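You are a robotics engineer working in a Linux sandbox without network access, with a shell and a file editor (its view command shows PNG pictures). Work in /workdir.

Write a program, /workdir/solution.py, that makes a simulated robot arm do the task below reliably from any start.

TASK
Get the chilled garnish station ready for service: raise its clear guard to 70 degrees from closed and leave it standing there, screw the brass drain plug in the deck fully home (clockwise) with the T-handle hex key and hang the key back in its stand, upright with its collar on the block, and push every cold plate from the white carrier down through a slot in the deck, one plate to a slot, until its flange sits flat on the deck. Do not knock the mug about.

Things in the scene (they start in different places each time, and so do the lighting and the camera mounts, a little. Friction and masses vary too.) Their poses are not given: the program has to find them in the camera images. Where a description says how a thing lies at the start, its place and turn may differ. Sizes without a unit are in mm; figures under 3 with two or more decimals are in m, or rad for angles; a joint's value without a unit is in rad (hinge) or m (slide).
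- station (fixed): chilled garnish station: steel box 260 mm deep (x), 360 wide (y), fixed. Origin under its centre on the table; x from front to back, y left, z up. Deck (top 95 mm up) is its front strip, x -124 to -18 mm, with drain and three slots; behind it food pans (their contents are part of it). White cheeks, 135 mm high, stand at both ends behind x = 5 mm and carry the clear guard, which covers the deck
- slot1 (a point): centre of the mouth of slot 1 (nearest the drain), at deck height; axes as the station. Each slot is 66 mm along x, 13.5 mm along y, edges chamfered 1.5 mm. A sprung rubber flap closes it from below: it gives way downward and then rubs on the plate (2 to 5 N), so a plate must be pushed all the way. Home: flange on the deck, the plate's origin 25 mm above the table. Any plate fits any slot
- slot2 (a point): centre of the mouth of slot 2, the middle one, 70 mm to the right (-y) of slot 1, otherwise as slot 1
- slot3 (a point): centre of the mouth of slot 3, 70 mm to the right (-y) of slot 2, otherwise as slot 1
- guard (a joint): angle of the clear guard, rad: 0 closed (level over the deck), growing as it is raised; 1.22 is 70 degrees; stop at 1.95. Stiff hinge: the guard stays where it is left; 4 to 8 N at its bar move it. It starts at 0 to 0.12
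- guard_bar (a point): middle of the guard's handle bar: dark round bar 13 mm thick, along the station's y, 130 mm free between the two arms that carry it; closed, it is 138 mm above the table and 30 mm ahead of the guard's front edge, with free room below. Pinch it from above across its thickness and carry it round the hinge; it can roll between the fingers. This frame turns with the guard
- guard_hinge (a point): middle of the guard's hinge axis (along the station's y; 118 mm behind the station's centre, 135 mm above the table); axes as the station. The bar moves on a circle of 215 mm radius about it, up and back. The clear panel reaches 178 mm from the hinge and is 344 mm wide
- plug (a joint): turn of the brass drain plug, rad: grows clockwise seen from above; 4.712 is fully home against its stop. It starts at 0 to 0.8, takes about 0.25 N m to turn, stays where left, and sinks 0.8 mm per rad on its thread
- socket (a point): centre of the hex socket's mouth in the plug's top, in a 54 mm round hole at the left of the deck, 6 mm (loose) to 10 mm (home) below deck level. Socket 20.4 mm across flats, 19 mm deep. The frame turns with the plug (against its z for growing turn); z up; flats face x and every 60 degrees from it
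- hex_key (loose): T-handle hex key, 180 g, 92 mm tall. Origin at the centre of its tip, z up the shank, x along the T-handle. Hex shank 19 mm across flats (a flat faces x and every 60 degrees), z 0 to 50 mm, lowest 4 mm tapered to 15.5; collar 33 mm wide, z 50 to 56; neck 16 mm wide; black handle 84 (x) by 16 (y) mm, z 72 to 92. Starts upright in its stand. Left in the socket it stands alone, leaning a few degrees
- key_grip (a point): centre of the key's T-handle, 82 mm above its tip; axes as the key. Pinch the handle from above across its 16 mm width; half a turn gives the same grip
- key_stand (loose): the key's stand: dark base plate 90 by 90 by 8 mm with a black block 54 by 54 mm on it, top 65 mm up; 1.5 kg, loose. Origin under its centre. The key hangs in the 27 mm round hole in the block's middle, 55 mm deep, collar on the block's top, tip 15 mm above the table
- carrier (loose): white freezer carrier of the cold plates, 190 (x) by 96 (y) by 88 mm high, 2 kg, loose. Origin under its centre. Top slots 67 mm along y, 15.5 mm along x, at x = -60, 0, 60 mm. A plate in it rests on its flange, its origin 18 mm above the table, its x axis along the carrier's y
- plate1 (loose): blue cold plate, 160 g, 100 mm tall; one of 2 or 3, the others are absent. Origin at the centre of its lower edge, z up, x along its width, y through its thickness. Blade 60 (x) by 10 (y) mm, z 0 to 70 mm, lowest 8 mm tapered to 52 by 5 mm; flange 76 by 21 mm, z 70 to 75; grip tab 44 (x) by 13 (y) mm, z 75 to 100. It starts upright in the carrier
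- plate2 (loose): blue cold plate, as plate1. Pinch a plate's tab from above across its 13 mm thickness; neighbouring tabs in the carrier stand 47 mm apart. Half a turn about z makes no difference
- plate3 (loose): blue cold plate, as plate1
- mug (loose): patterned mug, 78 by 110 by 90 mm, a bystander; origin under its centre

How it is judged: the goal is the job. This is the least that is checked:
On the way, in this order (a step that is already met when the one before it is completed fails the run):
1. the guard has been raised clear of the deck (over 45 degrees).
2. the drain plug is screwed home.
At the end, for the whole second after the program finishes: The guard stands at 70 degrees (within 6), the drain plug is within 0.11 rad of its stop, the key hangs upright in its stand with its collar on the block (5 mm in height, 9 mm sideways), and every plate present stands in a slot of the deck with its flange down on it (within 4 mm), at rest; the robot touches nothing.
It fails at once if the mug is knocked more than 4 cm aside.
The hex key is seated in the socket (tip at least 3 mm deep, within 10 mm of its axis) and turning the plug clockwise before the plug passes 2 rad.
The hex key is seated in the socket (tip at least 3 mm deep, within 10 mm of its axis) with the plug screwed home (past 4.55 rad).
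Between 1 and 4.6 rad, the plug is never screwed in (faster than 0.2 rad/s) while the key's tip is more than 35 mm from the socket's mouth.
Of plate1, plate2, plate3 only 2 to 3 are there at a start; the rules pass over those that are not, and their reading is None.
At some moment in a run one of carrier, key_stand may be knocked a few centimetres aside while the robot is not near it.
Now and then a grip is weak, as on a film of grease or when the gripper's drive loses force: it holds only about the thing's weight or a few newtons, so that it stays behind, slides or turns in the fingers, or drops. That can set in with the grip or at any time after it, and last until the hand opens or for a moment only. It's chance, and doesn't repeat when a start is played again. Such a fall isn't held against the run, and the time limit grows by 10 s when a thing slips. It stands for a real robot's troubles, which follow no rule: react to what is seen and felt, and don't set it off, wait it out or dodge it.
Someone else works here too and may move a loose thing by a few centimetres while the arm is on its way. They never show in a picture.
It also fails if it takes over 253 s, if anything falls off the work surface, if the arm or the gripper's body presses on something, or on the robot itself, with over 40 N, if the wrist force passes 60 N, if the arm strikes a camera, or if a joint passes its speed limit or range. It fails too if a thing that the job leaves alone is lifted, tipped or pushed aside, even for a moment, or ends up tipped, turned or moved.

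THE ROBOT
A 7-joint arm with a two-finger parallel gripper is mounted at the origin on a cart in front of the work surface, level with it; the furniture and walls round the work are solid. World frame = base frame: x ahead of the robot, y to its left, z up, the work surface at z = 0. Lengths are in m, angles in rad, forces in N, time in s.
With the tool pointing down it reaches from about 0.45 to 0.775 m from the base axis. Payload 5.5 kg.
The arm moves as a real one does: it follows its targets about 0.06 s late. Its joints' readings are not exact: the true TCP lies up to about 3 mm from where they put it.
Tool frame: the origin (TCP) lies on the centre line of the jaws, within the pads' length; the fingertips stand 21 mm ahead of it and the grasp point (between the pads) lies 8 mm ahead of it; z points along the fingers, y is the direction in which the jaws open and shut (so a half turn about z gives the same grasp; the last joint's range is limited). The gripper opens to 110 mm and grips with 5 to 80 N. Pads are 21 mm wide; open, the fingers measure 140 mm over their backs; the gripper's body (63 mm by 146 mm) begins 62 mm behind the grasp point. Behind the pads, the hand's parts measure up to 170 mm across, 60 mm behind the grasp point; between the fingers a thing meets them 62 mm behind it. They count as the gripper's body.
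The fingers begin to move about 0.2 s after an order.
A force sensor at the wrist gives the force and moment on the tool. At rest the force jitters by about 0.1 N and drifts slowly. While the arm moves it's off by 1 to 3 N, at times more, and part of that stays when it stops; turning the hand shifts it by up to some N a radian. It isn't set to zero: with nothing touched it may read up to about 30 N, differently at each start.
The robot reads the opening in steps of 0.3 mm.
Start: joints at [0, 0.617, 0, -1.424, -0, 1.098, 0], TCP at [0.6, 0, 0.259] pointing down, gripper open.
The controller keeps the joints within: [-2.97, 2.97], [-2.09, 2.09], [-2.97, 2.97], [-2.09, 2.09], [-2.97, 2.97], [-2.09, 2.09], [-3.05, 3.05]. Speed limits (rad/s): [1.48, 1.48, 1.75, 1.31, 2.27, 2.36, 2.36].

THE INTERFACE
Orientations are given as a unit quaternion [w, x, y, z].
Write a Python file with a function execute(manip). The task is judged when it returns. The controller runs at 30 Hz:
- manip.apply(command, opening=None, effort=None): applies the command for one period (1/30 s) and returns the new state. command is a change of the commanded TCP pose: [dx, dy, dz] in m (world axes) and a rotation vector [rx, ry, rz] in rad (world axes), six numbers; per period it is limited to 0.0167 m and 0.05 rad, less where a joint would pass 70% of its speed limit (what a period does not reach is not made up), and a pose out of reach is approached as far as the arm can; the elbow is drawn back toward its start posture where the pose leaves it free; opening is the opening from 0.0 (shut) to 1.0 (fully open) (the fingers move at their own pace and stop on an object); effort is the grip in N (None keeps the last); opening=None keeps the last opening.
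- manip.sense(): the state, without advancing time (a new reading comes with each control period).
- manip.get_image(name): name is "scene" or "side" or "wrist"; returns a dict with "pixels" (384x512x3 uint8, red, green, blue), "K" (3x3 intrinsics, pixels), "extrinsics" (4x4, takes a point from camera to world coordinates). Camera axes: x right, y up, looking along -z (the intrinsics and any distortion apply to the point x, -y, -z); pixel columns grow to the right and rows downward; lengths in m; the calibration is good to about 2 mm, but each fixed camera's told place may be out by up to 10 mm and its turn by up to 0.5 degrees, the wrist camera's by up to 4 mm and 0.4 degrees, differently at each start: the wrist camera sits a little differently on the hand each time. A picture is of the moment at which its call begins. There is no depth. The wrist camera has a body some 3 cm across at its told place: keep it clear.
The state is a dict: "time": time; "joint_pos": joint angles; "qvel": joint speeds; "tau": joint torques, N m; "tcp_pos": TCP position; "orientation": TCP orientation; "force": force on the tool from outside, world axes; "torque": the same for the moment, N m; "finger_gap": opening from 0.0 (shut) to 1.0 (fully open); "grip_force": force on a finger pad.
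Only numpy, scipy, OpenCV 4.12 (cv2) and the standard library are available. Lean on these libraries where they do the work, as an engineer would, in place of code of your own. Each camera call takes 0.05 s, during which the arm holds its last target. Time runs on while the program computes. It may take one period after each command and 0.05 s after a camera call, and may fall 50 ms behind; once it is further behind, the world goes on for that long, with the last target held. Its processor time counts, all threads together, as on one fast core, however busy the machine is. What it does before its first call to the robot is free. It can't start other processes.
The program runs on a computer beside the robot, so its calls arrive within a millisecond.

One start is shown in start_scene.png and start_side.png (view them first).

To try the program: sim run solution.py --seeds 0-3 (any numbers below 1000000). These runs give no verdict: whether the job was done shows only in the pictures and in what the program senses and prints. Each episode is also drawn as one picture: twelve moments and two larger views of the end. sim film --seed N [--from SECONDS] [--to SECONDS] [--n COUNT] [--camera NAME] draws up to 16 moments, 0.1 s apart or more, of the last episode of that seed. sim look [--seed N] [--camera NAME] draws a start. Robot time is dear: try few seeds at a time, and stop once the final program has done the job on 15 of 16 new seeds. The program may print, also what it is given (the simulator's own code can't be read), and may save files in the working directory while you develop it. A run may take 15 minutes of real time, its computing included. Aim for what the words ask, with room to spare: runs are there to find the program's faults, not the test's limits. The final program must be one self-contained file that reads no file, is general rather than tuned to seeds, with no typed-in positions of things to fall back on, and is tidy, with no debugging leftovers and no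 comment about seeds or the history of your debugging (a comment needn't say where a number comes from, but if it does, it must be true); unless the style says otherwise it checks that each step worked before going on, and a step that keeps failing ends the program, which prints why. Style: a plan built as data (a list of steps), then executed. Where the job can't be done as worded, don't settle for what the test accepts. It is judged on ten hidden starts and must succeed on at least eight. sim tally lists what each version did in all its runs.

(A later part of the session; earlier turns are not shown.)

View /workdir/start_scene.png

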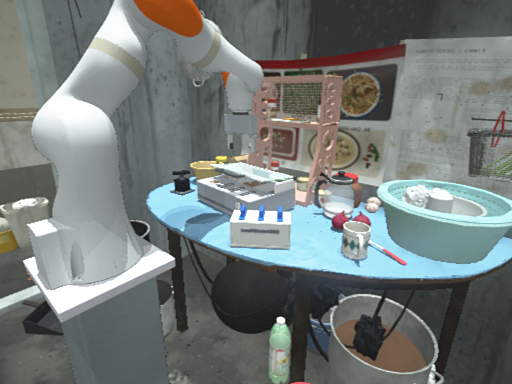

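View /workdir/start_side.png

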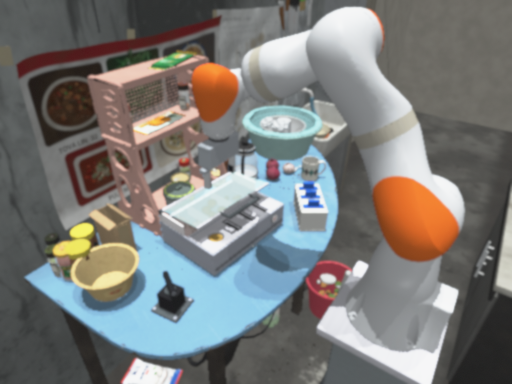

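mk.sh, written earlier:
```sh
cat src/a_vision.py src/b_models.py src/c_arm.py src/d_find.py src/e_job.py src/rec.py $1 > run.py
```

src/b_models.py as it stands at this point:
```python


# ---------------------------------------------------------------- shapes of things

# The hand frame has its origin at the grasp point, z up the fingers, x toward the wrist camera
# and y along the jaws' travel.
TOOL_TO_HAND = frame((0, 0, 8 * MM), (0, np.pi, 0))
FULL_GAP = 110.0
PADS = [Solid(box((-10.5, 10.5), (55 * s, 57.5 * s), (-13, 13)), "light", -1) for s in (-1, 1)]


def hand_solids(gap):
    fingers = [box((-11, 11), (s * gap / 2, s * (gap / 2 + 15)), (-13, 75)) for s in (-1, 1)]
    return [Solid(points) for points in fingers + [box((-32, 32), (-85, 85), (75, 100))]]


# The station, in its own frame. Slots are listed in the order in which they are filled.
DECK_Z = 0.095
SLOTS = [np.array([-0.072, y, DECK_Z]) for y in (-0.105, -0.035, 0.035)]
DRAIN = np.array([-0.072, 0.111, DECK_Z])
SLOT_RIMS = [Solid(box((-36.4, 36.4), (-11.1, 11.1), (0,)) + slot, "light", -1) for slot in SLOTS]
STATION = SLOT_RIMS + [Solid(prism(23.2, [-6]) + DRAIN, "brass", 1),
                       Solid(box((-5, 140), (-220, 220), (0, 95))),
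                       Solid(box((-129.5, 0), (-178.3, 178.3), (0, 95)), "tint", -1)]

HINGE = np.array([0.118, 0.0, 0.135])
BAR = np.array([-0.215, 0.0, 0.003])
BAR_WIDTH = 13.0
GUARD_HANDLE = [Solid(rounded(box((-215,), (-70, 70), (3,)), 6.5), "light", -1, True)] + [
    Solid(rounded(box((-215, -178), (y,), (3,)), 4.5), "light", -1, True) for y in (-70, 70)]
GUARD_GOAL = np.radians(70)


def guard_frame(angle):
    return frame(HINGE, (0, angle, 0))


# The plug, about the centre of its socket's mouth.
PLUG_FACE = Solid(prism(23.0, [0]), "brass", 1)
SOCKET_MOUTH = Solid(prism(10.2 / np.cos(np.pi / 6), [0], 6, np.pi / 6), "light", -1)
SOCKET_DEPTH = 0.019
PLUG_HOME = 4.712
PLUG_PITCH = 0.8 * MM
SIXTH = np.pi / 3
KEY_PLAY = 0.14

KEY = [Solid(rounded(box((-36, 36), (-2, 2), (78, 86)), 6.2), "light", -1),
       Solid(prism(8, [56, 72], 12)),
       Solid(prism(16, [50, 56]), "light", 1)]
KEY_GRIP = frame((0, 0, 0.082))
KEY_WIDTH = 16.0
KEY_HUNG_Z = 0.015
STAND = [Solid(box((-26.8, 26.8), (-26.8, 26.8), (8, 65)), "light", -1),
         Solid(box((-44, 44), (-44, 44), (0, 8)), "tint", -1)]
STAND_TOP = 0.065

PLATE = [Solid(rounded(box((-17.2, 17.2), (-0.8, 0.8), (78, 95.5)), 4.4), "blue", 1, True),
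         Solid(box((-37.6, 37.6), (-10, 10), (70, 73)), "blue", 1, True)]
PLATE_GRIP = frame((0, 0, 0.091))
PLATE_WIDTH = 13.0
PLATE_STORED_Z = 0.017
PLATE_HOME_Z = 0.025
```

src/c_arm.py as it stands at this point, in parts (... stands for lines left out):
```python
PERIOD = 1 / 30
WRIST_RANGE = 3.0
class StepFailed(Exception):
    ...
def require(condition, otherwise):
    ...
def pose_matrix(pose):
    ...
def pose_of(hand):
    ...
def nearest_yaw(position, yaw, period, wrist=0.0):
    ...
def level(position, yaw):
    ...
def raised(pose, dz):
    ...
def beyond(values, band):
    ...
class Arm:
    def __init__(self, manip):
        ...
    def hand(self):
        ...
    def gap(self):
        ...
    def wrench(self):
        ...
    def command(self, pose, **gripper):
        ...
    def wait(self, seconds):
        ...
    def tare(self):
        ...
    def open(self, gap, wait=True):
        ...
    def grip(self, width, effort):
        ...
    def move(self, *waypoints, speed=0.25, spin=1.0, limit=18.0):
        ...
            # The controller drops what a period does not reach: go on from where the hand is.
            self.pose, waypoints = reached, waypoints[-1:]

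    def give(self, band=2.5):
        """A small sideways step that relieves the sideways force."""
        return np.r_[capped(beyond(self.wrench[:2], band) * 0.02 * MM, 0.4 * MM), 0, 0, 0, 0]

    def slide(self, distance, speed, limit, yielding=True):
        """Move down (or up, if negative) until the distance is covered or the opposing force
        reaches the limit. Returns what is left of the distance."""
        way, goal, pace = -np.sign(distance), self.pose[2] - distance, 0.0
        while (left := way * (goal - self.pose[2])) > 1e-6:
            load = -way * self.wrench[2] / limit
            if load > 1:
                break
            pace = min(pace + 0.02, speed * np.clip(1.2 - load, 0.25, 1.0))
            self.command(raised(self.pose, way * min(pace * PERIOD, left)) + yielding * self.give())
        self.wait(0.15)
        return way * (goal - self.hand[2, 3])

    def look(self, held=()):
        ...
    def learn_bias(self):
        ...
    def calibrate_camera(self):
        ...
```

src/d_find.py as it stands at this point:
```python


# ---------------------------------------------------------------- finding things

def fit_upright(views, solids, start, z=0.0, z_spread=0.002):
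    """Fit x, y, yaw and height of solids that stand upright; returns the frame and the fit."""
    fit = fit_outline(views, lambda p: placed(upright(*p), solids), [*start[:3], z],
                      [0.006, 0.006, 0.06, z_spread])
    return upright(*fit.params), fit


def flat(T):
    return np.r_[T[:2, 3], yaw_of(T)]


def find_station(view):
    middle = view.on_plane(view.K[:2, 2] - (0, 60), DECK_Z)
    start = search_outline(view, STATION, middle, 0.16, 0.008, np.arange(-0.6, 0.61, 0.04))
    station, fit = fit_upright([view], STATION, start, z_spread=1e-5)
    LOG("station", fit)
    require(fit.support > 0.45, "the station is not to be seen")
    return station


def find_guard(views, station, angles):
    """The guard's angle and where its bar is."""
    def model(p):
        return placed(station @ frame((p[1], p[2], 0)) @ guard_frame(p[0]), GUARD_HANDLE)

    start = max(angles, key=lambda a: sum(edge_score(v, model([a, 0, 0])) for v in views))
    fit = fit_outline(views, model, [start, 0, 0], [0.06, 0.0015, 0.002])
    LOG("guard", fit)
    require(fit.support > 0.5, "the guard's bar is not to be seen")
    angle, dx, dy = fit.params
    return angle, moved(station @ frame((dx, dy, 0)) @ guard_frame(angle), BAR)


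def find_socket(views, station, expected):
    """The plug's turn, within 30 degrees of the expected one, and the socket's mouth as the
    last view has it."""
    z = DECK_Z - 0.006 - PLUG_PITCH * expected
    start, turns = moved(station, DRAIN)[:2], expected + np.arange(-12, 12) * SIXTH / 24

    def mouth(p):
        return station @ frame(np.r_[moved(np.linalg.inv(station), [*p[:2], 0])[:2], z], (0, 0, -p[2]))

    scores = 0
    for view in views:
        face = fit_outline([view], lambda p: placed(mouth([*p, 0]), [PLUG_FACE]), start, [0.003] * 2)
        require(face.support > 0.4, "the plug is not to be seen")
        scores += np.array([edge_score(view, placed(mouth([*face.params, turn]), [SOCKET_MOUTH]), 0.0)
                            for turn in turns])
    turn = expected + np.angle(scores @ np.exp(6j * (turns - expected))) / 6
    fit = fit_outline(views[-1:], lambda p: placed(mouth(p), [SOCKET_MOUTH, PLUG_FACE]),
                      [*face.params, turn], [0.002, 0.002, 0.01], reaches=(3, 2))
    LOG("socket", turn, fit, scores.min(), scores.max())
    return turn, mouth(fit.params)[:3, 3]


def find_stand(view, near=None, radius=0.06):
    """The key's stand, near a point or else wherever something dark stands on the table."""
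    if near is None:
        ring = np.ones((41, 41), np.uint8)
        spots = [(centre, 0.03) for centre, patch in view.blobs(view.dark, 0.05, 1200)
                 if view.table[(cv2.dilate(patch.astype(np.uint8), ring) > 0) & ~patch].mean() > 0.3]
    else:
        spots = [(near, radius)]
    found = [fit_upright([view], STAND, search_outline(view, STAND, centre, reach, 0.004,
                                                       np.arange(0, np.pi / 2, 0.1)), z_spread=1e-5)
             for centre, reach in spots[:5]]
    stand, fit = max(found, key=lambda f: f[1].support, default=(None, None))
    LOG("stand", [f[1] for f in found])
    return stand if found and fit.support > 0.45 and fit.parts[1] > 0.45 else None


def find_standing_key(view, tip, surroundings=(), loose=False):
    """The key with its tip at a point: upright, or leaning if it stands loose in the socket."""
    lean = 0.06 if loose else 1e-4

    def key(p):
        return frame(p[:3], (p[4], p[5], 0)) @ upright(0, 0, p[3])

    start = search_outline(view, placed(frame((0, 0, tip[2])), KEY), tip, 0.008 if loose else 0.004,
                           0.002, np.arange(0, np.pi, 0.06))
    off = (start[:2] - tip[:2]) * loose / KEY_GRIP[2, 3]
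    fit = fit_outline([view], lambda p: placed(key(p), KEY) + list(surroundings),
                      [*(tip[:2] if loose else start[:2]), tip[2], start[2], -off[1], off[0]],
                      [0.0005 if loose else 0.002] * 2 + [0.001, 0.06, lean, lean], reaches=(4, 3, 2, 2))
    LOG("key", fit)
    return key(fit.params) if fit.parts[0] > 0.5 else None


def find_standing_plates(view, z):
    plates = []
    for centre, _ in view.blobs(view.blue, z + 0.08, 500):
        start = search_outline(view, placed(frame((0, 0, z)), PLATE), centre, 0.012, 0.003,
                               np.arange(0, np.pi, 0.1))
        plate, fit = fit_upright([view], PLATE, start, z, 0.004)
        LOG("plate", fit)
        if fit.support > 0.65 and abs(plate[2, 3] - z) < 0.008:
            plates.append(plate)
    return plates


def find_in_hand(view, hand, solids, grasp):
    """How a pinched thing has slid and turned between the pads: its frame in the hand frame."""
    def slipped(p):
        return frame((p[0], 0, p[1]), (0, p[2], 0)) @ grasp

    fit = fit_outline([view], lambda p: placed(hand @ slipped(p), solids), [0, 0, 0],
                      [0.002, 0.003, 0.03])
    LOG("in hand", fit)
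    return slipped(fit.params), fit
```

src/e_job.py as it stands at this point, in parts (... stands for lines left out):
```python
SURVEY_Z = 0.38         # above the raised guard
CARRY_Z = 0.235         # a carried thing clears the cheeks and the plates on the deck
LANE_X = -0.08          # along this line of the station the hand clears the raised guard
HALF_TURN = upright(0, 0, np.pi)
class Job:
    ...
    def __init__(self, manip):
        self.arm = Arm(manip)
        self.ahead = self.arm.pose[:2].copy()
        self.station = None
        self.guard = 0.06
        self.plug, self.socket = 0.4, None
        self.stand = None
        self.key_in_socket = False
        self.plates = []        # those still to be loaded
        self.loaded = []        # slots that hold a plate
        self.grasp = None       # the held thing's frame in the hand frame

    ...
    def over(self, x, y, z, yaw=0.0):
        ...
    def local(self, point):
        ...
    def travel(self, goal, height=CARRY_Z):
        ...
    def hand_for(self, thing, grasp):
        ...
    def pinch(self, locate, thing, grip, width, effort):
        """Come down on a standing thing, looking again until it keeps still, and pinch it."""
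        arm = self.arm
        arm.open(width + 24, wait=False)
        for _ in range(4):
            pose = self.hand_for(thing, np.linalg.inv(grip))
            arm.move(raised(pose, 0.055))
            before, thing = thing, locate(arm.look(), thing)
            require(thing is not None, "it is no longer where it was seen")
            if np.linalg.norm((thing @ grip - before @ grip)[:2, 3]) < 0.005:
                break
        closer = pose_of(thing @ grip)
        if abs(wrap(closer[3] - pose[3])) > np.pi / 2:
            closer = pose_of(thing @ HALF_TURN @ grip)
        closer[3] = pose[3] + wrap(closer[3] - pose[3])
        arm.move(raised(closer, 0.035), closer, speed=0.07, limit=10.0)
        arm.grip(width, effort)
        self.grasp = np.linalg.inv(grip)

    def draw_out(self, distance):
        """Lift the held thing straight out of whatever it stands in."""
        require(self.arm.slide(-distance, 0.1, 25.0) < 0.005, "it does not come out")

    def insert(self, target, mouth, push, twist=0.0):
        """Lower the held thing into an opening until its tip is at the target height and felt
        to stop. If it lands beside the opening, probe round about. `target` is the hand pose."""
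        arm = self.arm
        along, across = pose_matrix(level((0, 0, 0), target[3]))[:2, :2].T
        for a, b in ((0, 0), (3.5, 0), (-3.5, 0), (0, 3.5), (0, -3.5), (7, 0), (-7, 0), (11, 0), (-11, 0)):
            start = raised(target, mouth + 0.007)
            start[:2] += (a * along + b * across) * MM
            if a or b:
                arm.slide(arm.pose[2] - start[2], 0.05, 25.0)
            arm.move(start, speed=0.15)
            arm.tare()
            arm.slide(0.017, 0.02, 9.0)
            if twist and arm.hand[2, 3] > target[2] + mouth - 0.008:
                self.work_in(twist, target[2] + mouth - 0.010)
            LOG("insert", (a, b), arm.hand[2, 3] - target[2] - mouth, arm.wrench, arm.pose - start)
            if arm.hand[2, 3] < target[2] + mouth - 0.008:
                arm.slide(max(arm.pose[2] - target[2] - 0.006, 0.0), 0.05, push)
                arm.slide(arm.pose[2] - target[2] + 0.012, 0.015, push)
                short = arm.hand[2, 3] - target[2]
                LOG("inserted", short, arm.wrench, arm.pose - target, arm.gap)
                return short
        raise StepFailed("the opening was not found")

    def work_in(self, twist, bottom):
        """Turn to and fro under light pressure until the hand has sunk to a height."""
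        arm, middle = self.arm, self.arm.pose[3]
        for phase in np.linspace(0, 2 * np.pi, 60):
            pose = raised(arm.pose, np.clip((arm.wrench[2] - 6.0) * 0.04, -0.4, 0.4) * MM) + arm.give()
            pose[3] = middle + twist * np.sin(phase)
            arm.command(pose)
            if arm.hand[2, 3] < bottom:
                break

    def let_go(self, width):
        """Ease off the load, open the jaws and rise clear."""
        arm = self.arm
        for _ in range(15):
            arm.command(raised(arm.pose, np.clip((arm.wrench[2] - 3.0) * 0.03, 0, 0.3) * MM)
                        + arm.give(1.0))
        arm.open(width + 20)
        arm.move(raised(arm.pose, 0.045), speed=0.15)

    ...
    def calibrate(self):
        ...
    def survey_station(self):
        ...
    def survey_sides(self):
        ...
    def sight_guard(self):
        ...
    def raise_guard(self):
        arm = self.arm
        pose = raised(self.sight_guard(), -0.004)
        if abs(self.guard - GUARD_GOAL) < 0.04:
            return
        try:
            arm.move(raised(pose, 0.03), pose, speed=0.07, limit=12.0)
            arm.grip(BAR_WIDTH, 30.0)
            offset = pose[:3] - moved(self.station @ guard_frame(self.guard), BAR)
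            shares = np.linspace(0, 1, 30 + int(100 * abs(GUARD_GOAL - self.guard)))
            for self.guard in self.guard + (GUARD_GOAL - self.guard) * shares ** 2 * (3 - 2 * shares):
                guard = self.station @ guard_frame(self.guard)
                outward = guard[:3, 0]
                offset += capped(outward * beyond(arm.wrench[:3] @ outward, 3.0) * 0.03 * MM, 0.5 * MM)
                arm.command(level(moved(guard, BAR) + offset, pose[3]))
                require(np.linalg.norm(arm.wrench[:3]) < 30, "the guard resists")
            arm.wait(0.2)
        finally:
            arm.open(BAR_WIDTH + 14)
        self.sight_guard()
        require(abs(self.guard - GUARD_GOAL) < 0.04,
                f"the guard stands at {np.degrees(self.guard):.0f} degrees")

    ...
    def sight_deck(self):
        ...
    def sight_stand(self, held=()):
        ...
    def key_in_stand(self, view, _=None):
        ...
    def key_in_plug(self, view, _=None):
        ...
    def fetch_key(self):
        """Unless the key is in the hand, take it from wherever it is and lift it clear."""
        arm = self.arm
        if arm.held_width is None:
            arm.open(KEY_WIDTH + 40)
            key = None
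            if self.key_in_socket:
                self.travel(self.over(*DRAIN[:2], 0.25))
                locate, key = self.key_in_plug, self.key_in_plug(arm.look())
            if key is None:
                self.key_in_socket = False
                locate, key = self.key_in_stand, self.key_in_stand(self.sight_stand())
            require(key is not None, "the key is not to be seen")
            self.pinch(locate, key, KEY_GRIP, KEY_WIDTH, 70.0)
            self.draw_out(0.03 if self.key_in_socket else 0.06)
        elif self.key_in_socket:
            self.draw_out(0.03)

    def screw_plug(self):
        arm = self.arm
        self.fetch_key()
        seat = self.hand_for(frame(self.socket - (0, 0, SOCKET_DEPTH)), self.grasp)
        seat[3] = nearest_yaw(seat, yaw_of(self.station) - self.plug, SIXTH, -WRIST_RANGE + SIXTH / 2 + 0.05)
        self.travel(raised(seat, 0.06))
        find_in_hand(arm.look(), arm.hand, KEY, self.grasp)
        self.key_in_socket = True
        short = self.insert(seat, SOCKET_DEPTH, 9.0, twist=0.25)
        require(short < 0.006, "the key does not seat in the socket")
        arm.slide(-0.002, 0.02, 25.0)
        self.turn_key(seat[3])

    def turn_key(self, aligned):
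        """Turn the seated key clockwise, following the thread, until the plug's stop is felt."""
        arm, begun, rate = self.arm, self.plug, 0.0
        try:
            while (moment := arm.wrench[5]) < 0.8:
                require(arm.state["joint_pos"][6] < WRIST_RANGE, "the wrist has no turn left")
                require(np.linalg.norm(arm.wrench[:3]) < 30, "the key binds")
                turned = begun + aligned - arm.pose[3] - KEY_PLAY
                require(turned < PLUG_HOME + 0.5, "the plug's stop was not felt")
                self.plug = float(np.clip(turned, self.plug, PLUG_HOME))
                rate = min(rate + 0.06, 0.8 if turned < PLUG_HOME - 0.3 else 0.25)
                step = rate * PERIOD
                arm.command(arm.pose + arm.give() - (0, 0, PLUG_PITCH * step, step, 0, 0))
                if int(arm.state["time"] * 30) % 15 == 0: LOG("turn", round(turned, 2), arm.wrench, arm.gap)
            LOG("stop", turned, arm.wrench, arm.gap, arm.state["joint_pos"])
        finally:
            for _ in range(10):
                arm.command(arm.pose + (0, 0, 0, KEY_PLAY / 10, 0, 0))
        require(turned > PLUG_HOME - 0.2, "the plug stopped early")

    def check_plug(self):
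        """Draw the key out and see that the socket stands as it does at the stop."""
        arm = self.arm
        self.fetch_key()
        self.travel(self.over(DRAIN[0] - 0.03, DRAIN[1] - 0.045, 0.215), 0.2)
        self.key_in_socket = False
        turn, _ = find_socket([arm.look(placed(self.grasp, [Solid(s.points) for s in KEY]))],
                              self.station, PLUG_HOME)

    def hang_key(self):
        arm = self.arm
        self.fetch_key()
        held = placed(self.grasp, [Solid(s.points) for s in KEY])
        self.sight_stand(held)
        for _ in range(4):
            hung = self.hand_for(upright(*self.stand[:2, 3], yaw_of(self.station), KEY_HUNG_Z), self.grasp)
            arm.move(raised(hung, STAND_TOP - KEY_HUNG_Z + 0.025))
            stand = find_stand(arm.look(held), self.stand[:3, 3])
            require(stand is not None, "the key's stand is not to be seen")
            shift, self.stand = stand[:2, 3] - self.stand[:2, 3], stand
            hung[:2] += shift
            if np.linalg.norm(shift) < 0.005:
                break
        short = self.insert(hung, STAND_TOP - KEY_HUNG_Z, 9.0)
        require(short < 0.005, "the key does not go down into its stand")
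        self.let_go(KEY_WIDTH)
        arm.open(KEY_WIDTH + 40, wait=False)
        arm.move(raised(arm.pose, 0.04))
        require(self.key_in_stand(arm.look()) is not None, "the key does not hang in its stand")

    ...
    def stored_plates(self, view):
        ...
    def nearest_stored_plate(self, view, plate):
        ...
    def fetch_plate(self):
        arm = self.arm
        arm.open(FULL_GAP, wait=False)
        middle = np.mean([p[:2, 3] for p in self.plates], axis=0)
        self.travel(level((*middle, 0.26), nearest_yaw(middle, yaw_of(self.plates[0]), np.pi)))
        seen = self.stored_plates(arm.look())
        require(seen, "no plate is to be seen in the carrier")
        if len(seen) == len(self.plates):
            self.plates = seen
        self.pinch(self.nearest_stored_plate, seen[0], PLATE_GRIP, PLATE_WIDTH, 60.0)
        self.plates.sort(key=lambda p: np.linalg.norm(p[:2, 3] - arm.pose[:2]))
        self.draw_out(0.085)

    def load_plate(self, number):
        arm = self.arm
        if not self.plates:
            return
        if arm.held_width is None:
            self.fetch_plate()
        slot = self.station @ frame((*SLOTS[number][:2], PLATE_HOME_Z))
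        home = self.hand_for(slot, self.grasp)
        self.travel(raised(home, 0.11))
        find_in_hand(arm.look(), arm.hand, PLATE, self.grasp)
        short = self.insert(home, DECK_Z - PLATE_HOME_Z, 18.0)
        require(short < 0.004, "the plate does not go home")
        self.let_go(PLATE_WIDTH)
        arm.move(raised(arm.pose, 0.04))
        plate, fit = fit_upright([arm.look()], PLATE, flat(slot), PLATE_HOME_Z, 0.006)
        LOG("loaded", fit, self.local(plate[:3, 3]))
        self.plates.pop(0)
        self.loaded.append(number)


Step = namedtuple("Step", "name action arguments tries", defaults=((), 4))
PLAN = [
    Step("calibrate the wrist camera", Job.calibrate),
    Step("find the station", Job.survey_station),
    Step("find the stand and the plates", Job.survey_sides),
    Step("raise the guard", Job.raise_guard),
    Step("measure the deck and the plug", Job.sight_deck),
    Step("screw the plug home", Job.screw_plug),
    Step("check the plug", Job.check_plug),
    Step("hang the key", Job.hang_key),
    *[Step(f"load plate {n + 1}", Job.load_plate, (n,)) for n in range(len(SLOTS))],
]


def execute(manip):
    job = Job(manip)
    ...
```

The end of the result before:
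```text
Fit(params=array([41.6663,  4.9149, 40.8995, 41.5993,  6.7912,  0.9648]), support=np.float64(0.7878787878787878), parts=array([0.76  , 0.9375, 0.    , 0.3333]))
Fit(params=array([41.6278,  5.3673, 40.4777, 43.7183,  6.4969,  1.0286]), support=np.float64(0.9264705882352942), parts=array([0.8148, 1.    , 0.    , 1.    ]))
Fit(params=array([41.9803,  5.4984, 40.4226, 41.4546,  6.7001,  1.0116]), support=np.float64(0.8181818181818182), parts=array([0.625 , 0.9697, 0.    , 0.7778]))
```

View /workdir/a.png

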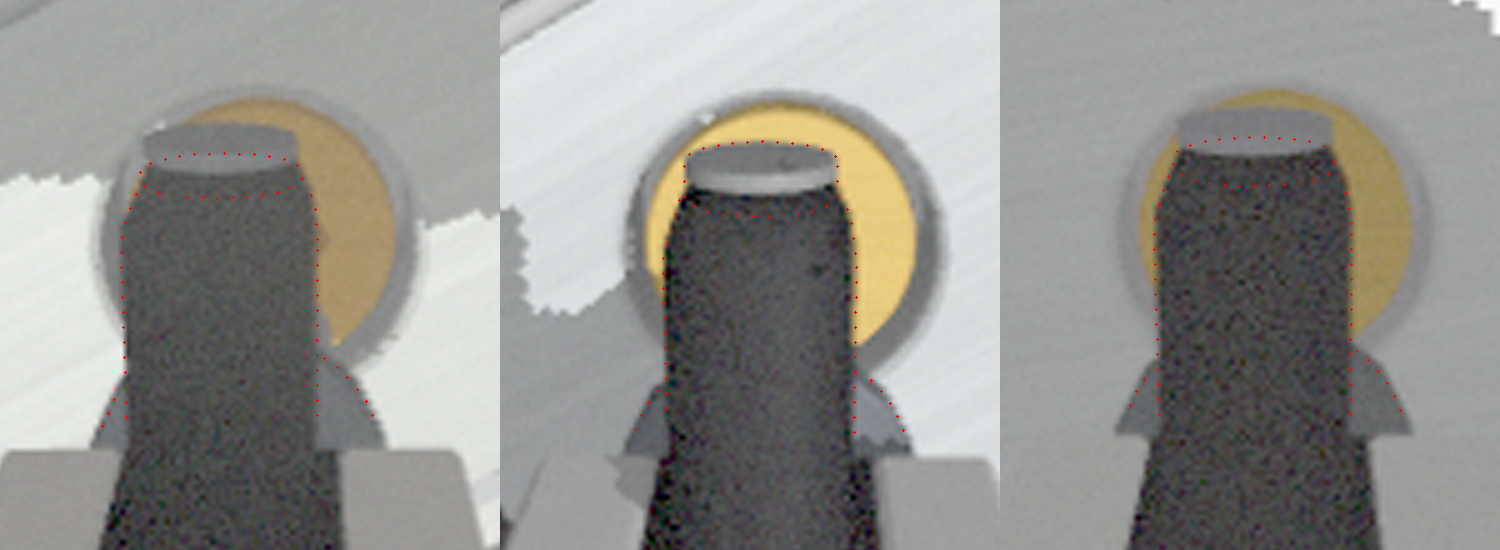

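```bash
cd /workdir; python3 - <<'E'
def sub(f,*pairs):
    s=open(f).read()
    for a,b in pairs:
        assert a in s,(f,a); s=s.replace(a,b)
    open(f,'w').write(s)
def cut(f,a,b,new):
    s=open(f).read();i=s.index(a);j=s.index(b,i);open(f,'w').write(s[:i]+new+s[j:])
sub('src/b_models.py',("KEY_PLAY = 0.14","KEY_PLAY = 0.2         # what the key turns in the socket before the plug follows"),
('''KEY = [Solid(rounded(box((-36, 36), (-2, 2), (78, 86)), 6.2), "light", -1),
       Solid(prism(8, [56, 72], 12)),
       Solid(prism(16, [50, 56]), "light", 1)]
KEY_GRIP = frame((0, 0, 0.082))
''','''KEY_GRIP = frame((0, 0, 0.082))
KEY_HANDLE = Solid(rounded(box((-36.5, 36.5), (-2.5, 2.5), (77.5, 86.5)), 5.5), "light", -1)
KEY_END_CAP = Solid(moved(KEY_GRIP @ frame(rotvec=(0, np.pi / 2, 0)), prism(6.5, [42, 43.7], 16)), "light")
KEY = [KEY_HANDLE, Solid(prism(8, [56, 72], 12)), Solid(prism(16, [50, 56]), "light")]
'''))
cut('src/c_arm.py','    def slide(','    def look(','''    def slide(self, distance, speed, limit):
        """Move down (or up, if negative), yielding sideways, until the distance is covered or
        the opposing force reaches the limit. Returns whether it was covered."""
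        way, goal, pace = -np.sign(distance), self.pose[2] - distance, 0.0
        while (left := way * (goal - self.pose[2])) > 1e-6:
            pace = min(pace + 0.02, speed)
            self.command(raised(self.pose, way * min(pace * PERIOD, left)) + self.give())
            if -way * self.wrench[2] > limit:
                self.command(raised(self.pose, self.hand[2, 3] - self.pose[2]))
                return False
        return True

''')
cut('src/d_find.py','def find_in_hand','    LOG("in hand"','''def find_in_hand(view, hand, solids, grasp):
    """How a pinched thing has slid and turned between the pads: its frame in the hand frame."""
    def slipped(p):
        return frame((p[0], 0, p[1]), (0, p[2], 0)) @ grasp

    fit = fit_outline([view], lambda p: placed(hand @ slipped(p), solids), [0, 0, 0],
                      [0.002, 0.003, 0.03])
''')
f='src/e_job.py'
sub(f,("arm.move(raised(pose, 0.055))","arm.move(raised(pose, 0.036))"),
("        arm.move(raised(closer, 0.035), closer, speed=0.07, limit=10.0)\n",'''        arm.move(raised(closer, 0.029))
        require(arm.slide(0.029, 0.018, 6.0) or arm.pose[2] < closer[2] + 0.003, "a finger landed on it")
'''),
('require(self.arm.slide(-distance, 0.1, 25.0) < 0.005, "it does not come out")','''if not self.arm.slide(-distance, 0.07, 20.0):
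            self.arm.open(self.arm.gap + 20)
            raise StepFailed("it does not come out")'''),
("KEY_WIDTH, 70.0)","KEY_WIDTH, 50.0)"),("PLATE_WIDTH, 60.0)","PLATE_WIDTH, 35.0)"),
("            arm.move(raised(pose, 0.03), pose, speed=0.07, limit=12.0)\n",'''            arm.move(raised(pose, 0.03))
            require(arm.slide(0.03, 0.02, 6.0), "a finger landed on the guard")
'''),
('''            for self.guard in self.guard + (GUARD_GOAL - self.guard) * shares ** 2 * (3 - 2 * shares):
''','''            begun, backward = self.guard, self.station[:3, 0]
            for share in shares ** 2 * (3 - 2 * shares):
                goal = GUARD_GOAL - offset @ backward / (abs(BAR[0]) * np.sin(GUARD_GOAL))
                self.guard = begun + (goal - begun) * share
'''),
("find_in_hand(arm.look(), arm.hand, KEY, self.grasp)","find_in_hand(arm.look(), arm.hand, [KEY_END_CAP] + KEY, self.grasp)"),
)
cut(f,"            start = raised(target, mouth + 0.007)","        raise StepFailed(\"the opening",'''            start = raised(target, mouth + 0.005)
            start[:2] += (a * along + b * across) * MM
            if a or b:
                arm.slide(arm.pose[2] - start[2], 0.04, 20.0)
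            arm.move(start, speed=0.15)
            arm.tare()
            entered = arm.slide(0.013, 0.011, push)
            if twist and not entered:
                entered = self.work_in(twist, start[2] - 0.013)
            LOG("insert", (a, b), entered, arm.hand[2, 3] - target[2] - mouth, arm.wrench, arm.pose - start)
            if entered:
                if arm.slide(arm.pose[2] - target[2] - 0.005, 0.04, push):
                    arm.slide(0.017, 0.007, push)
                short = arm.pose[2] - target[2]
                LOG("inserted", short, arm.wrench, arm.pose - target, arm.gap)
                return short
''')
sub(f,('''np.clip((arm.wrench[2] - 6.0) * 0.04, -0.4, 0.4) * MM)''','''np.clip((arm.wrench[2] - 6.0) * 0.008, -0.2, 0.2) * MM
                          - 0.2 * MM * (arm.wrench[2] < 2.0))'''),
('''            if arm.hand[2, 3] < bottom:
                break
''','''            if arm.hand[2, 3] < bottom:
                return True
        return False
'''),
("for _ in range(15):\n            arm.command(raised(arm.pose, np.clip((arm.wrench[2] - 3.0) * 0.03, 0, 0.3) * MM)\n                        + arm.give(1.0))",
"for _ in range(10):\n            arm.command(raised(arm.pose, np.clip((arm.wrench[2] - 5.0) * 0.004, 0, 0.1) * MM) + arm.give())"))
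cut(f,"    def screw_plug","    def hang_key",'''    def sight_socket(self):
        """With the key in hand, measure how far the plug is turned."""
        self.travel(self.over(DRAIN[0] - 0.02, DRAIN[1] - 0.05, 0.215), 0.2)
        self.key_in_socket = False
        self.plug, _ = find_socket([self.arm.look(placed(self.grasp, KEY))], self.station, self.plug)
        self.socket[2] = DECK_Z - 0.006 - PLUG_PITCH * self.plug
        self.plug_seen = True

    def screw_plug(self):
        arm = self.arm
        self.fetch_key()
        if not self.plug_seen:
            self.sight_socket()
        if self.stop_felt and abs(self.plug - PLUG_HOME) < 0.08:
            return
        seat = self.hand_for(frame(self.socket - (0, 0, SOCKET_DEPTH)), self.grasp)
        wrist = max((self.plug - PLUG_HOME) / 2, SIXTH / 2 + 0.05 - WRIST_RANGE)
        seat[3] = nearest_yaw(seat, yaw_of(self.station) - self.plug, SIXTH, wrist)
        self.travel(raised(seat, 0.06))
        find_in_hand(arm.look(), arm.hand, [KEY_END_CAP] + KEY, self.grasp)
        self.key_in_socket = True
        short = self.insert(seat, SOCKET_DEPTH, 8.0, twist=0.25)
        require(short < 0.006, "the key does not seat in the socket")
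        arm.slide(-0.0015, 0.02, 20.0)
        self.turn_key(seat[3])
        self.fetch_key()
        self.sight_socket()
        require(abs(self.plug - PLUG_HOME) < 0.08, f"the plug stands at {self.plug:.2f} rad")

    def turn_key(self, aligned):
        """Turn the seated key clockwise, following the thread, until the plug's stop is felt as
        a step in the moment. The key would jump its socket if it were forced much further."""
        arm, begun = self.arm, self.plug
        self.plug_seen = self.stop_felt = False

        def turn(step):
            arm.command(arm.pose + arm.give() - (0, 0, PLUG_PITCH * step, step, 0, 0))
            key_turn = begun + aligned - arm.pose[3]
            self.plug = min(np.clip(self.plug, key_turn - KEY_PLAY, key_turn + KEY_PLAY), PLUG_HOME)
            require(np.linalg.norm(arm.wrench[:3]) < 30, "the key binds")
            return key_turn - KEY_PLAY

        while self.plug > PLUG_HOME - 0.5:      # a run-up, to tell the stop from the thread's drag
            turn(-0.5 * PERIOD)
        dragging, rate, history = self.plug + 0.1, 0.0, []
        while not self.stop_felt:
            require(arm.state["joint_pos"][6] < WRIST_RANGE, "the wrist has no turn left")
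            rate = min(rate + 0.06, 0.8 if self.plug < PLUG_HOME - 0.25 else 0.25)
            turned = turn(rate * PERIOD)
            require(turned < PLUG_HOME + 0.2, "the plug's stop was not felt")
            if turned > dragging:
                history.append((turned, arm.wrench[5]))
                earlier = np.median([moment for at, moment in history if at > turned - 0.2])
                self.stop_felt = arm.wrench[5] > earlier + 0.13
        LOG("stop", turned, arm.wrench, arm.gap, arm.state["joint_pos"])
        for _ in range(15):
            turn(-(KEY_PLAY + 0.04) / 15)

''')
sub(f,("        self.plug, self.socket = 0.4, None\n","        self.plug, self.socket = 0.4, None\n        self.plug_seen, self.stop_felt = True, False\n"),
('    Step("check the plug", Job.check_plug),\n',''),("placed(self.grasp, [Solid(s.points) for s in KEY])","placed(self.grasp, KEY)"),
("KEY_HUNG_Z, 9.0)","KEY_HUNG_Z, 8.0)"),("PLATE_HOME_Z, 18.0)","PLATE_HOME_Z, 14.0)"))
E
sh mk.sh; time sim run run.py --seeds 1-4
```

```text
seed 1: ran (101.89 s, 1.23 s of it while the program computed)
  peaks (forces smoothed over 0.04 s; joint_speed as a share of its limit): {'wrist_N': 17.09, 'joint_speed': 0.7}; upsets: ['key_stand knocked at 37.2 s']
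  printed:
    data/r_17029_14243
       0.0 s  done: calibrate the wrist camera
           station Fit([ 0.5128 -0.1044  0.1341  0.    ] 0.80 [0.84 0.93 0.93 0.69 0.   0.73])
       1.2 s  done: find the station
           plate Fit([0.5737 0.2201 1.2213 0.0163] 1.00 [0. 1.])
           plate Fit([0.6296 0.1996 1.2208 0.0153] 1.00 [0. 1.])
           stand [Fit([ 0.5308 -0.45    0.55    0.    ] 0.94 [0.9  0.98])]
       6.2 s  done: find the stand and the plates
           guard Fit([ 0.1095  0.0008 -0.0001] 0.75 [0.89 0.37 0.5 ])
           guard Fit([ 1.2168  0.0005 -0.0007] 0.88 [0.92 0.36 0.83])
      21.5 s  done: raise the guard
           deck Fit([ 0.5135 -0.1042  0.1341 -0.    ] 0.95 [0.93 1.   1.   0.67 0.   0.99])
           socket 0.4970 Fit([ 0.4272 -0.0039  0.4965] 1.00 [1. 1.]) 0.5868 0.8909
      26.4 s  done: measure the deck and the plug
           stand [Fit([ 0.5315 -0.45    0.5465 -0.    ] 0.87 [0.76 0.94])]
           stand [Fit([ 0.5315 -0.45    0.5465 -0.    ] 0.87 [0.76 0.94])]
           key Fit([ 0.5315 -0.4502  0.0151  0.1062  0.      0.    ] 0.92 [0.8  0.   1.   0.93 0.99])
           stand [Fit([ 0.5321 -0.4505  0.5476 -0.    ] 0.92 [0.89 0.94])]
           key Fit([ 0.5318 -0.4506  0.0146  0.1033  0.     -0.    ] 0.90 [0.77 0.   0.96 0.99 0.94])
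           in hand Fit([0.0003 0.0003 0.0023] 0.91 [0.92 0.89 0.   1.  ])
           insert (0, 0) True -0.0077 [-0.2827  0.3363 -0.575  -0.002   0.0004 -0.0009] [ 0.    -0.    -0.013  0.     0.     0.   ]
           inserted -0.0010 [-1.3919 -0.2876 14.9552 -0.0179  0.4339  0.001 ] [ 0.    -0.    -0.001  0.     0.     0.   ] 15.8310
           stop 4.7956 [ 2.2063  0.0679 -1.2884 -0.0185 -0.3428  0.067 ] 15.8310 [ 0.4381  0.5147 -0.5421 -2.0343  0.4064  0.6974  2.3915]
           socket 4.7419 Fit([ 0.4271 -0.004   4.7418] 0.89 [0.96 0.86]) 0.4463 0.7055
      52.4 s  done: screw the plug home
           stand [Fit([ 0.4949 -0.395   0.5473 -0.    ] 0.99 [0.99 1.  ])]
           stand [Fit([ 0.4952 -0.395   0.5494 -0.    ] 0.98 [0.97 0.99])]
           insert (0, 0) True -0.0077 [ 0.3569  0.0045 -0.1429 -0.0086 -0.0017 -0.0026] [ 0.     0.    -0.013  0.     0.     0.   ]
           inserted -0.0005 [-1.2332  0.898  11.2347  0.3167  0.3084  0.0078] [ 0.      0.     -0.0005  0.      0.      0.    ] 15.8310
           stand [Fit([ 0.4951 -0.395   0.5471 -0.    ] 0.95 [0.89 1.  ])]
           key Fit([ 0.4946 -0.3948  0.0146  0.1334  0.     -0.    ] 0.91 [0.73 0.   1.   0.99 1.  ])
      61.9 s  done: hang the key
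           plate Fit([0.5748 0.2195 1.2205 0.0167] 1.00 [0. 1.])
           plate Fit([0.6305 0.1991 1.2211 0.017 ] 1.00 [0. 1.])
           plate Fit([0.6871 0.1791 1.223  0.0173] 1.00 [1. 1.])
           plate Fit([0.6311 0.1994 1.2312 0.0182] 0.93 [0.81 0.98])
           plate Fit([0.5755 0.22   1.2186 0.0183] 1.00 [0. 1.])
           plate Fit([0.6867 0.1802 1.223  0.0187] 0.95 [0.97 0.95])
           in hand Fit([ 0.0002  0.0016 -0.0124] 0.91 [0.29 1.  ])
           insert (0, 0) True -0.0076 [-0.4367  0.2105  3.3981 -0.0654  0.1019 -0.002 ] [-0.     0.    -0.013  0.     0.     0.   ]
           inserted 0.0001 [-3.042  -0.697  19.0994 -0.0139  0.7206 -0.0173] [-0.     -0.      0.0001  0.      0.      0.    ] 12.7759
           loaded Fit([ 0.4563 -0.2193  0.1328  0.0264] 0.99 [0.   0.99]) [-0.0721 -0.1064  0.0264]
      81.9 s  done: load plate 1
           plate Fit([0.6306 0.1992 1.219  0.0171] 1.00 [0. 1.])
           plate Fit([0.687  0.179  1.2218 0.0164] 1.00 [0. 1.])
           plate Fit([0.6874 0.1796 1.229  0.0184] 0.90 [0.69 0.98])
           plate Fit([0.6311 0.1996 1.2179 0.0183] 1.00 [0. 1.])
           in hand Fit([ 0.0001  0.0009 -0.0122] 0.88 [0.25 0.98])
           insert (0, 0) True -0.0076 [-0.1215 -0.3023  3.0746 -0.0909  0.1017  0.0065] [ 0.     0.    -0.013  0.     0.     0.   ]
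           inserted 0.0000 [-3.8328 -1.1581 22.6505 -0.1062  0.9331 -0.017 ] [ 0.     -0.0001  0.      0.      0.      0.    ] 12.7759
           loaded Fit([ 0.4468 -0.1501  0.1324  0.0265] 1.00 [0. 1.]) [-0.0722 -0.0366  0.0265]
     100.5 s  done: load plate 2
     100.5 s  done: load plate 3
seed 2: ran (123.94 s, 1.44 s of it while the program computed)
  peaks (forces smoothed over 0.04 s; joint_speed as a share of its limit): {'wrist_N': 23.7, 'joint_speed': 0.64}; upsets: ['key_stand knocked at 49.6 s']
  printed:
    data/r_6007_1654
       0.0 s  done: calibrate the wrist camera
           station Fit([ 0.5497 -0.0705 -0.1253  0.    ] 0.92 [0.78 0.96 0.91 0.88 0.   0.96])
       1.2 s  done: find the station
           plate Fit([0.3707 0.2097 1.958  0.014 ] 1.00 [1. 1.])
           plate Fit([0.4275 0.2321 1.9468 0.0144] 1.00 [1. 1.])
           plate Fit([0.4834 0.2552 1.9595 0.0148] 1.00 [1. 1.])
           stand [Fit([ 0.482  -0.3752  1.0432 -0.    ] 0.93 [0.84 1.  ])]
       6.4 s  done: find the stand and the plates
           guard Fit([0.045  0.0004 0.0009] 0.81 [0.94 0.59 0.44])
           guard Fit([1.2153 0.0004 0.0008] 0.76 [0.77 0.58 0.85])
      21.4 s  done: raise the guard
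           deck Fit([ 0.5503 -0.07   -0.1261 -0.    ] 0.94 [1.   1.   1.   0.77 0.   0.92])
           socket 0.5206 Fit([0.4929 0.0499 0.5191] 1.00 [1. 1.]) 1.2176 1.6991
      26.4 s  done: measure the deck and the plug
           stand [Fit([ 0.4823 -0.3751  1.0463 -0.    ] 0.86 [0.76 0.93])]
           stand [Fit([ 0.4823 -0.3751  1.0463 -0.    ] 0.86 [0.76 0.93])]
           key Fit([ 0.4822 -0.3751  0.0151  0.0976  0.     -0.    ] 0.95 [0.91 0.   1.   0.93 0.98])
           stand [Fit([ 0.4829 -0.3751  1.0462 -0.    ] 0.94 [0.91 0.98])]
           key Fit([ 0.4824 -0.3752  0.014   0.0965  0.     -0.    ] 0.93 [0.82 0.   1.   0.98 0.98])
           in hand Fit([-0.     -0.0007 -0.0018] 0.99 [1.   0.97 0.   1.  ])
           insert (0, 0) True -0.0077 [ 0.1085  0.0084 -0.2533  0.0024 -0.0086  0.0072] [-0.     0.    -0.013  0.     0.     0.   ]
           inserted -0.0016 [-1.9255 -0.6296 17.2601 -0.1216  0.6065  0.0033] [-0.      0.     -0.0016  0.      0.      0.    ] 15.8310
           stop 4.7843 [ 0.8032  2.2447 -0.595   0.5391  0.5036  0.2213] 15.8310 [ 0.4173  0.6046 -0.4105 -1.8345  0.332   0.7704  1.7873]
           socket 4.7268 Fit([0.4926 0.0492 4.7264] 0.86 [1.   0.79]) 0.6402 0.8376
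      51.6 s  done: screw the plug home
           stand [Fit([ 0.4555 -0.342   1.0433 -0.    ] 0.97 [0.93 1.  ])]
           stand [Fit([ 0.4558 -0.3419  1.0443 -0.    ] 1.00 [1. 1.])]
           insert (0, 0) True -0.0077 [ 0.3343 -0.0721 -0.4681  0.0017 -0.0023 -0.0045] [ 0.     0.    -0.013 -0.     0.     0.   ]
           inserted -0.0011 [-2.678   1.9084 16.2514  0.4109  0.5294 -0.0017] [ 0.      0.     -0.0011 -0.      0.      0.    ] 15.8310
           stand [Fit([ 0.4557 -0.3419  1.0429 -0.    ] 0.92 [0.87 0.98])]
           key Fit([ 0.4556 -0.3419  0.0143  3.0154  0.     -0.    ] 0.93 [0.81 0.   1.   0.97 0.98])
      61.2 s  done: hang the key
           plate Fit([0.4867 0.2552 1.9526 0.0156] 1.00 [0. 1.])
           plate Fit([0.375  0.2096 1.9454 0.0155] 1.00 [0. 1.])
           plate Fit([0.4312 0.232  1.9501 0.016 ] 1.00 [0. 1.])
           plate Fit([0.3749 0.2101 1.9488 0.0173] 0.97 [0.92 1.  ])
           plate Fit([0.4308 0.2323 1.9419 0.0176] 0.96 [0.89 1.  ])
           plate Fit([0.4862 0.2554 1.9495 0.0177] 1.00 [0. 1.])
           in hand Fit([0.     0.0003 0.0054] 0.95 [0.71 0.98])
           insert (0, 0) True -0.0077 [-0.6963 -0.0851  2.7266 -0.0749  0.0953  0.0076] [ 0.    -0.    -0.013  0.     0.     0.   ]
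           inserted -0.0005 [-5.2998 -0.387  26.425  -0.0198  1.3715  0.0013] [ 0.     -0.     -0.0005  0.      0.      0.    ] 12.7759
           loaded Fit([ 0.4658 -0.166  -0.1239  0.0267] 0.97 [0.   0.97]) [-0.0718 -0.1058  0.0267]
      80.2 s  done: load plate 1
           plate Fit([0.3753 0.2096 1.9474 0.0151] 1.00 [0. 1.])
           plate Fit([0.4313 0.2319 1.9481 0.0154] 1.00 [0. 1.])
           plate Fit([0.4312 0.2324 1.9583 0.0178] 0.95 [0.88 0.98])
           plate Fit([0.3751 0.2102 1.9489 0.0176] 1.00 [0. 1.])
           in hand Fit([0.     0.0002 0.004 ] 0.98 [1.   0.98])
           insert (0, 0) True -0.0076 [ 0.4996 -0.2795  3.038  -0.0611 -0.0172  0.0025] [ 0.     0.    -0.013  0.     0.     0.   ]
           inserted -0.0034 [-2.5285 -1.6746 19.7943 -0.2585  0.4745  0.005 ] [ 0.     -0.     -0.0034  0.      0.      0.    ] 12.7759
           loaded Fit([ 0.4745 -0.0969 -0.1271  0.0264] 1.00 [0. 1.]) [-0.0719 -0.0362  0.0264]
      98.7 s  done: load plate 2
           plate Fit([0.4312 0.232  1.9503 0.016 ] 1.00 [0. 1.])
           plate Fit([0.4311 0.2324 1.9499 0.0178] 1.00 [0. 1.])
     106.3 s  failed to load plate 3: the grip gave way
           plate Fit([0.4311 0.2319 1.9522 0.0156] 1.00 [0. 1.])
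           plate Fit([0.431  0.2323 1.9507 0.0176] 1.00 [0. 1.])
           in hand Fit([0.     0.0003 0.0019] 0.96 [1.   0.96])
           insert (0, 0) True -0.0076 [-0.2022 -0.1328  3.209  -0.0869  0.0988  0.0002] [-0.    -0.    -0.013  0.     0.     0.   ]
           inserted -0.0006 [-5.1669 -2.2592 26.0081 -0.4102  1.3742  0.0028] [-0.     -0.     -0.0006  0.      0.      0.    ] 12.7759
           loaded Fit([ 0.4829 -0.0279 -0.1282  0.0255] 0.94 [0.   0.94]) [-0.0721  0.0333  0.0255]
     122.5 s  done: load plate 3
seed 3: stopped at 37.02 s: the force at the wrist passed 60 N (37.02 s, 0.86 s of it while the program computed)
  peaks (forces smoothed over 0.04 s; joint_speed as a share of its limit): {'wrist_N': 62.66, 'joint_speed': 0.62}; upsets: ['key_stand knocked at 35.2 s']
  printed:
    data/r_87_41967
       0.0 s  done: calibrate the wrist camera
           station Fit([ 0.5212 -0.0626  0.0237  0.    ] 0.88 [0.77 0.93 0.93 0.7  0.   0.94])
       1.2 s  done: find the station
           plate Fit([0.5283 0.3694 2.6908 0.0147] 1.00 [0. 1.])
           plate Fit([0.5019 0.3149 2.6937 0.015 ] 1.00 [0. 1.])
           plate Fit([0.4747 0.2605 2.6911 0.0143] 1.00 [0. 1.])
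           stand [Fit([ 0.5438 -0.3148  1.2715 -0.    ] 0.88 [0.77 0.96])]
       6.4 s  done: find the stand and the plates
           guard Fit([ 0.0741  0.0008 -0.0003] 0.82 [0.9  0.78 0.43])
           guard Fit([ 1.2097  0.0018 -0.0007] 0.97 [1.   0.75 0.92])
      21.2 s  done: raise the guard
           deck Fit([ 0.5218 -0.0628  0.0234 -0.    ] 0.96 [1.   1.   0.96 0.79 0.   0.99])
           socket 0.1590 Fit([0.4471 0.0463 0.1599] 0.99 [0.97 1.  ]) 0.9499 1.3954
      26.2 s  done: measure the deck and the plug
           stand [Fit([ 0.5441 -0.3151  1.27   -0.    ] 0.90 [0.84 0.94])]
           stand [Fit([ 0.5441 -0.3151  1.27   -0.    ] 0.90 [0.84 0.94])]
           key Fit([ 0.5442 -0.3154  0.0146  0.2003  0.     -0.    ] 0.98 [0.93 0.   1.   1.   1.  ])
           stand [Fit([ 0.5448 -0.3155  1.2739 -0.    ] 0.91 [0.87 0.97])]
           key Fit([ 0.5448 -0.316   0.0147  0.1977  0.     -0.    ] 0.90 [0.76 0.   1.   0.97 0.97])
      34.1 s  failed to screw the plug home: the grip gave way
           stand [Fit([ 0.5308 -0.2755  1.3118 -0.    ] 0.65 [0.63 0.67])]
           stand [Fit([ 0.5308 -0.2755  1.3118 -0.    ] 0.65 [0.63 0.67])]
           key Fit([ 0.53   -0.2758  0.0147  0.0862  0.      0.    ] 0.78 [0.89 0.   0.94 0.75 0.69])
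      36.8 s  failed to screw the plug home: the hand met something on its way
seed 4: ran (101.93 s, 1.2 s of it while the program computed)
  peaks (forces smoothed over 0.04 s; joint_speed as a share of its limit): {'wrist_N': 15.18, 'joint_speed': 0.7}
  printed:
    data/r_1216_42762
       0.0 s  done: calibrate the wrist camera
           station Fit([ 0.6038 -0.0398 -0.1262 -0.    ] 0.85 [0.85 0.7  0.71 0.83 0.   0.95])
       1.2 s  done: find the station
           plate Fit([0.5224 0.2791 2.1543 0.0154] 1.00 [1. 1.])
           plate Fit([0.4207 0.2129 2.1856 0.0164] 1.00 [1. 1.])
           stand [Fit([ 0.6264 -0.3295  0.1027 -0.    ] 0.81 [0.55 0.99]), Fit([ 0.6784 -0.2161  1.4123 -0.    ] 0.19 [0.34 0.05]), Fit([ 0.7422 -0.3202  0.2945  0.    ] 0.21 [0.32 0.11])]
       6.7 s  done: find the stand and the plates
           guard Fit([ 0.1127  0.0015 -0.0002] 0.77 [0.93 0.16 0.47])
           guard Fit([ 1.2188 -0.     -0.0008] 0.86 [0.89 0.92 0.54])
      21.5 s  done: raise the guard
           deck Fit([ 0.605  -0.0398 -0.1271 -0.    ] 0.93 [1.   1.   1.   0.9  0.   0.87])
           socket 0.2148 Fit([0.5478 0.0795 0.2137] 1.00 [1. 1.]) 1.1944 1.6933
      27.0 s  done: measure the deck and the plug
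           stand [Fit([ 0.6272 -0.3298  0.1046 -0.    ] 0.88 [0.81 0.93])]
           stand [Fit([ 0.6272 -0.3298  0.1047 -0.    ] 0.88 [0.81 0.93])]
           key Fit([ 0.6273 -0.33    0.0152  2.5814 -0.      0.    ] 0.98 [0.93 0.   1.   1.   0.99])
           stand [Fit([ 0.628  -0.3304  0.1031 -0.    ] 0.91 [0.87 0.95])]
           key Fit([ 0.6274 -0.33    0.0139  2.5825  0.     -0.    ] 0.90 [0.76 0.   1.   0.99 0.95])
           in hand Fit([ 0.0009  0.0002 -0.004 ] 0.94 [0.88 0.97 0.   1.  ])
           insert (0, 0) True -0.0077 [ 1.2613 -0.7009 -0.1113 -0.1364 -0.3633  0.0002] [ 0.     0.    -0.013  0.     0.     0.   ]
           inserted -0.0015 [-0.2019 -1.2238 14.9501 -0.2931  0.0953 -0.0032] [ 0.      0.     -0.0015  0.      0.      0.    ] 15.8310
           stop 4.8051 [ 2.5431  1.9842 -0.3012  0.6265 -0.5003  0.2164] 15.8310 [ 0.3952  0.6956 -0.351  -1.6492  0.2979  0.8493  1.8994]
           socket 4.6985 Fit([0.5475 0.0794 4.6985] 0.98 [1.   0.96]) 0.5506 0.7948
      53.9 s  done: screw the plug home
           stand [Fit([ 0.6272 -0.3296  0.1057 -0.    ] 0.99 [1.   0.99])]
           stand [Fit([ 0.6277 -0.3301  0.1049 -0.    ] 0.99 [0.99 0.99])]
           insert (0, 0) True -0.0077 [-0.1405  0.2718 -0.1536  0.003  -0.0055 -0.002 ] [ 0.    -0.    -0.013  0.     0.     0.   ]
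           inserted -0.0012 [-1.2907  0.3992  8.864   0.1684  0.2243 -0.0056] [ 0.     -0.     -0.0012  0.      0.      0.    ] 15.8310
           stand [Fit([ 0.6276 -0.3301  0.105  -0.    ] 0.92 [0.85 0.98])]
           key Fit([ 0.6274 -0.3298  0.0147  3.0127  0.     -0.    ] 0.93 [0.8  0.   1.   1.   0.98])
      63.7 s  done: hang the key
           plate Fit([0.5248 0.28   2.1496 0.0167] 1.00 [1. 1.])
           plate Fit([0.4234 0.2141 2.1547 0.0164] 1.00 [0. 1.])
           plate Fit([0.4246 0.2137 2.159  0.0184] 0.98 [0.95 1.  ])
           plate Fit([0.5253 0.2795 2.1539 0.0179] 1.00 [0. 1.])
           in hand Fit([ 0.0005  0.0018 -0.0058] 1.00 [0. 1.])
           insert (0, 0) True -0.0076 [-0.2065 -0.3515  3.0367 -0.0843  0.1151 -0.0009] [ 0.     0.    -0.013 -0.     0.     0.   ]
           inserted -0.0002 [-3.4068 -1.6529 16.0011 -0.1988  0.7647 -0.0067] [ 0.     -0.0001 -0.0002 -0.      0.      0.    ] 12.7759
           loaded Fit([ 0.5201 -0.136  -0.1265  0.0258] 1.00 [0. 1.]) [-0.072  -0.1062  0.0258]
      83.1 s  done: load plate 1
           plate Fit([0.4235 0.2143 2.1558 0.0163] 1.00 [0. 1.])
           plate Fit([0.4241 0.2138 2.154  0.0178] 1.00 [0. 1.])
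           in hand Fit([ 0.0004  0.002  -0.0057] 1.00 [0. 1.])
           insert (0, 0) True -0.0076 [-0.3185 -0.561   3.5148 -0.1002  0.0213 -0.0101] [ 0.     0.    -0.013 -0.     0.     0.   ]
           inserted -0.0034 [-2.2725 -2.4682 17.859  -0.4066  0.4489 -0.0059] [ 0.     -0.     -0.0034 -0.      0.      0.    ] 12.7759
           loaded Fit([ 0.5287 -0.0669 -0.1285  0.0258] 1.00 [0. 1.]) [-0.0722 -0.0365  0.0258]
     100.6 s  done: load plate 2
     100.6 s  done: load plate 3
seed 1 drawn, picture: /workdir/pics/film_12_1.png
seed 2 drawn, picture: /workdir/pics/film_12_2.png
seed 3 drawn, picture: /workdir/pics/film_12_3.png
seed 4 drawn, picture: /workdir/pics/film_12_4.png
4 run

real	11m12.069s
user	0m0.072s
sys	0m0.030s
```

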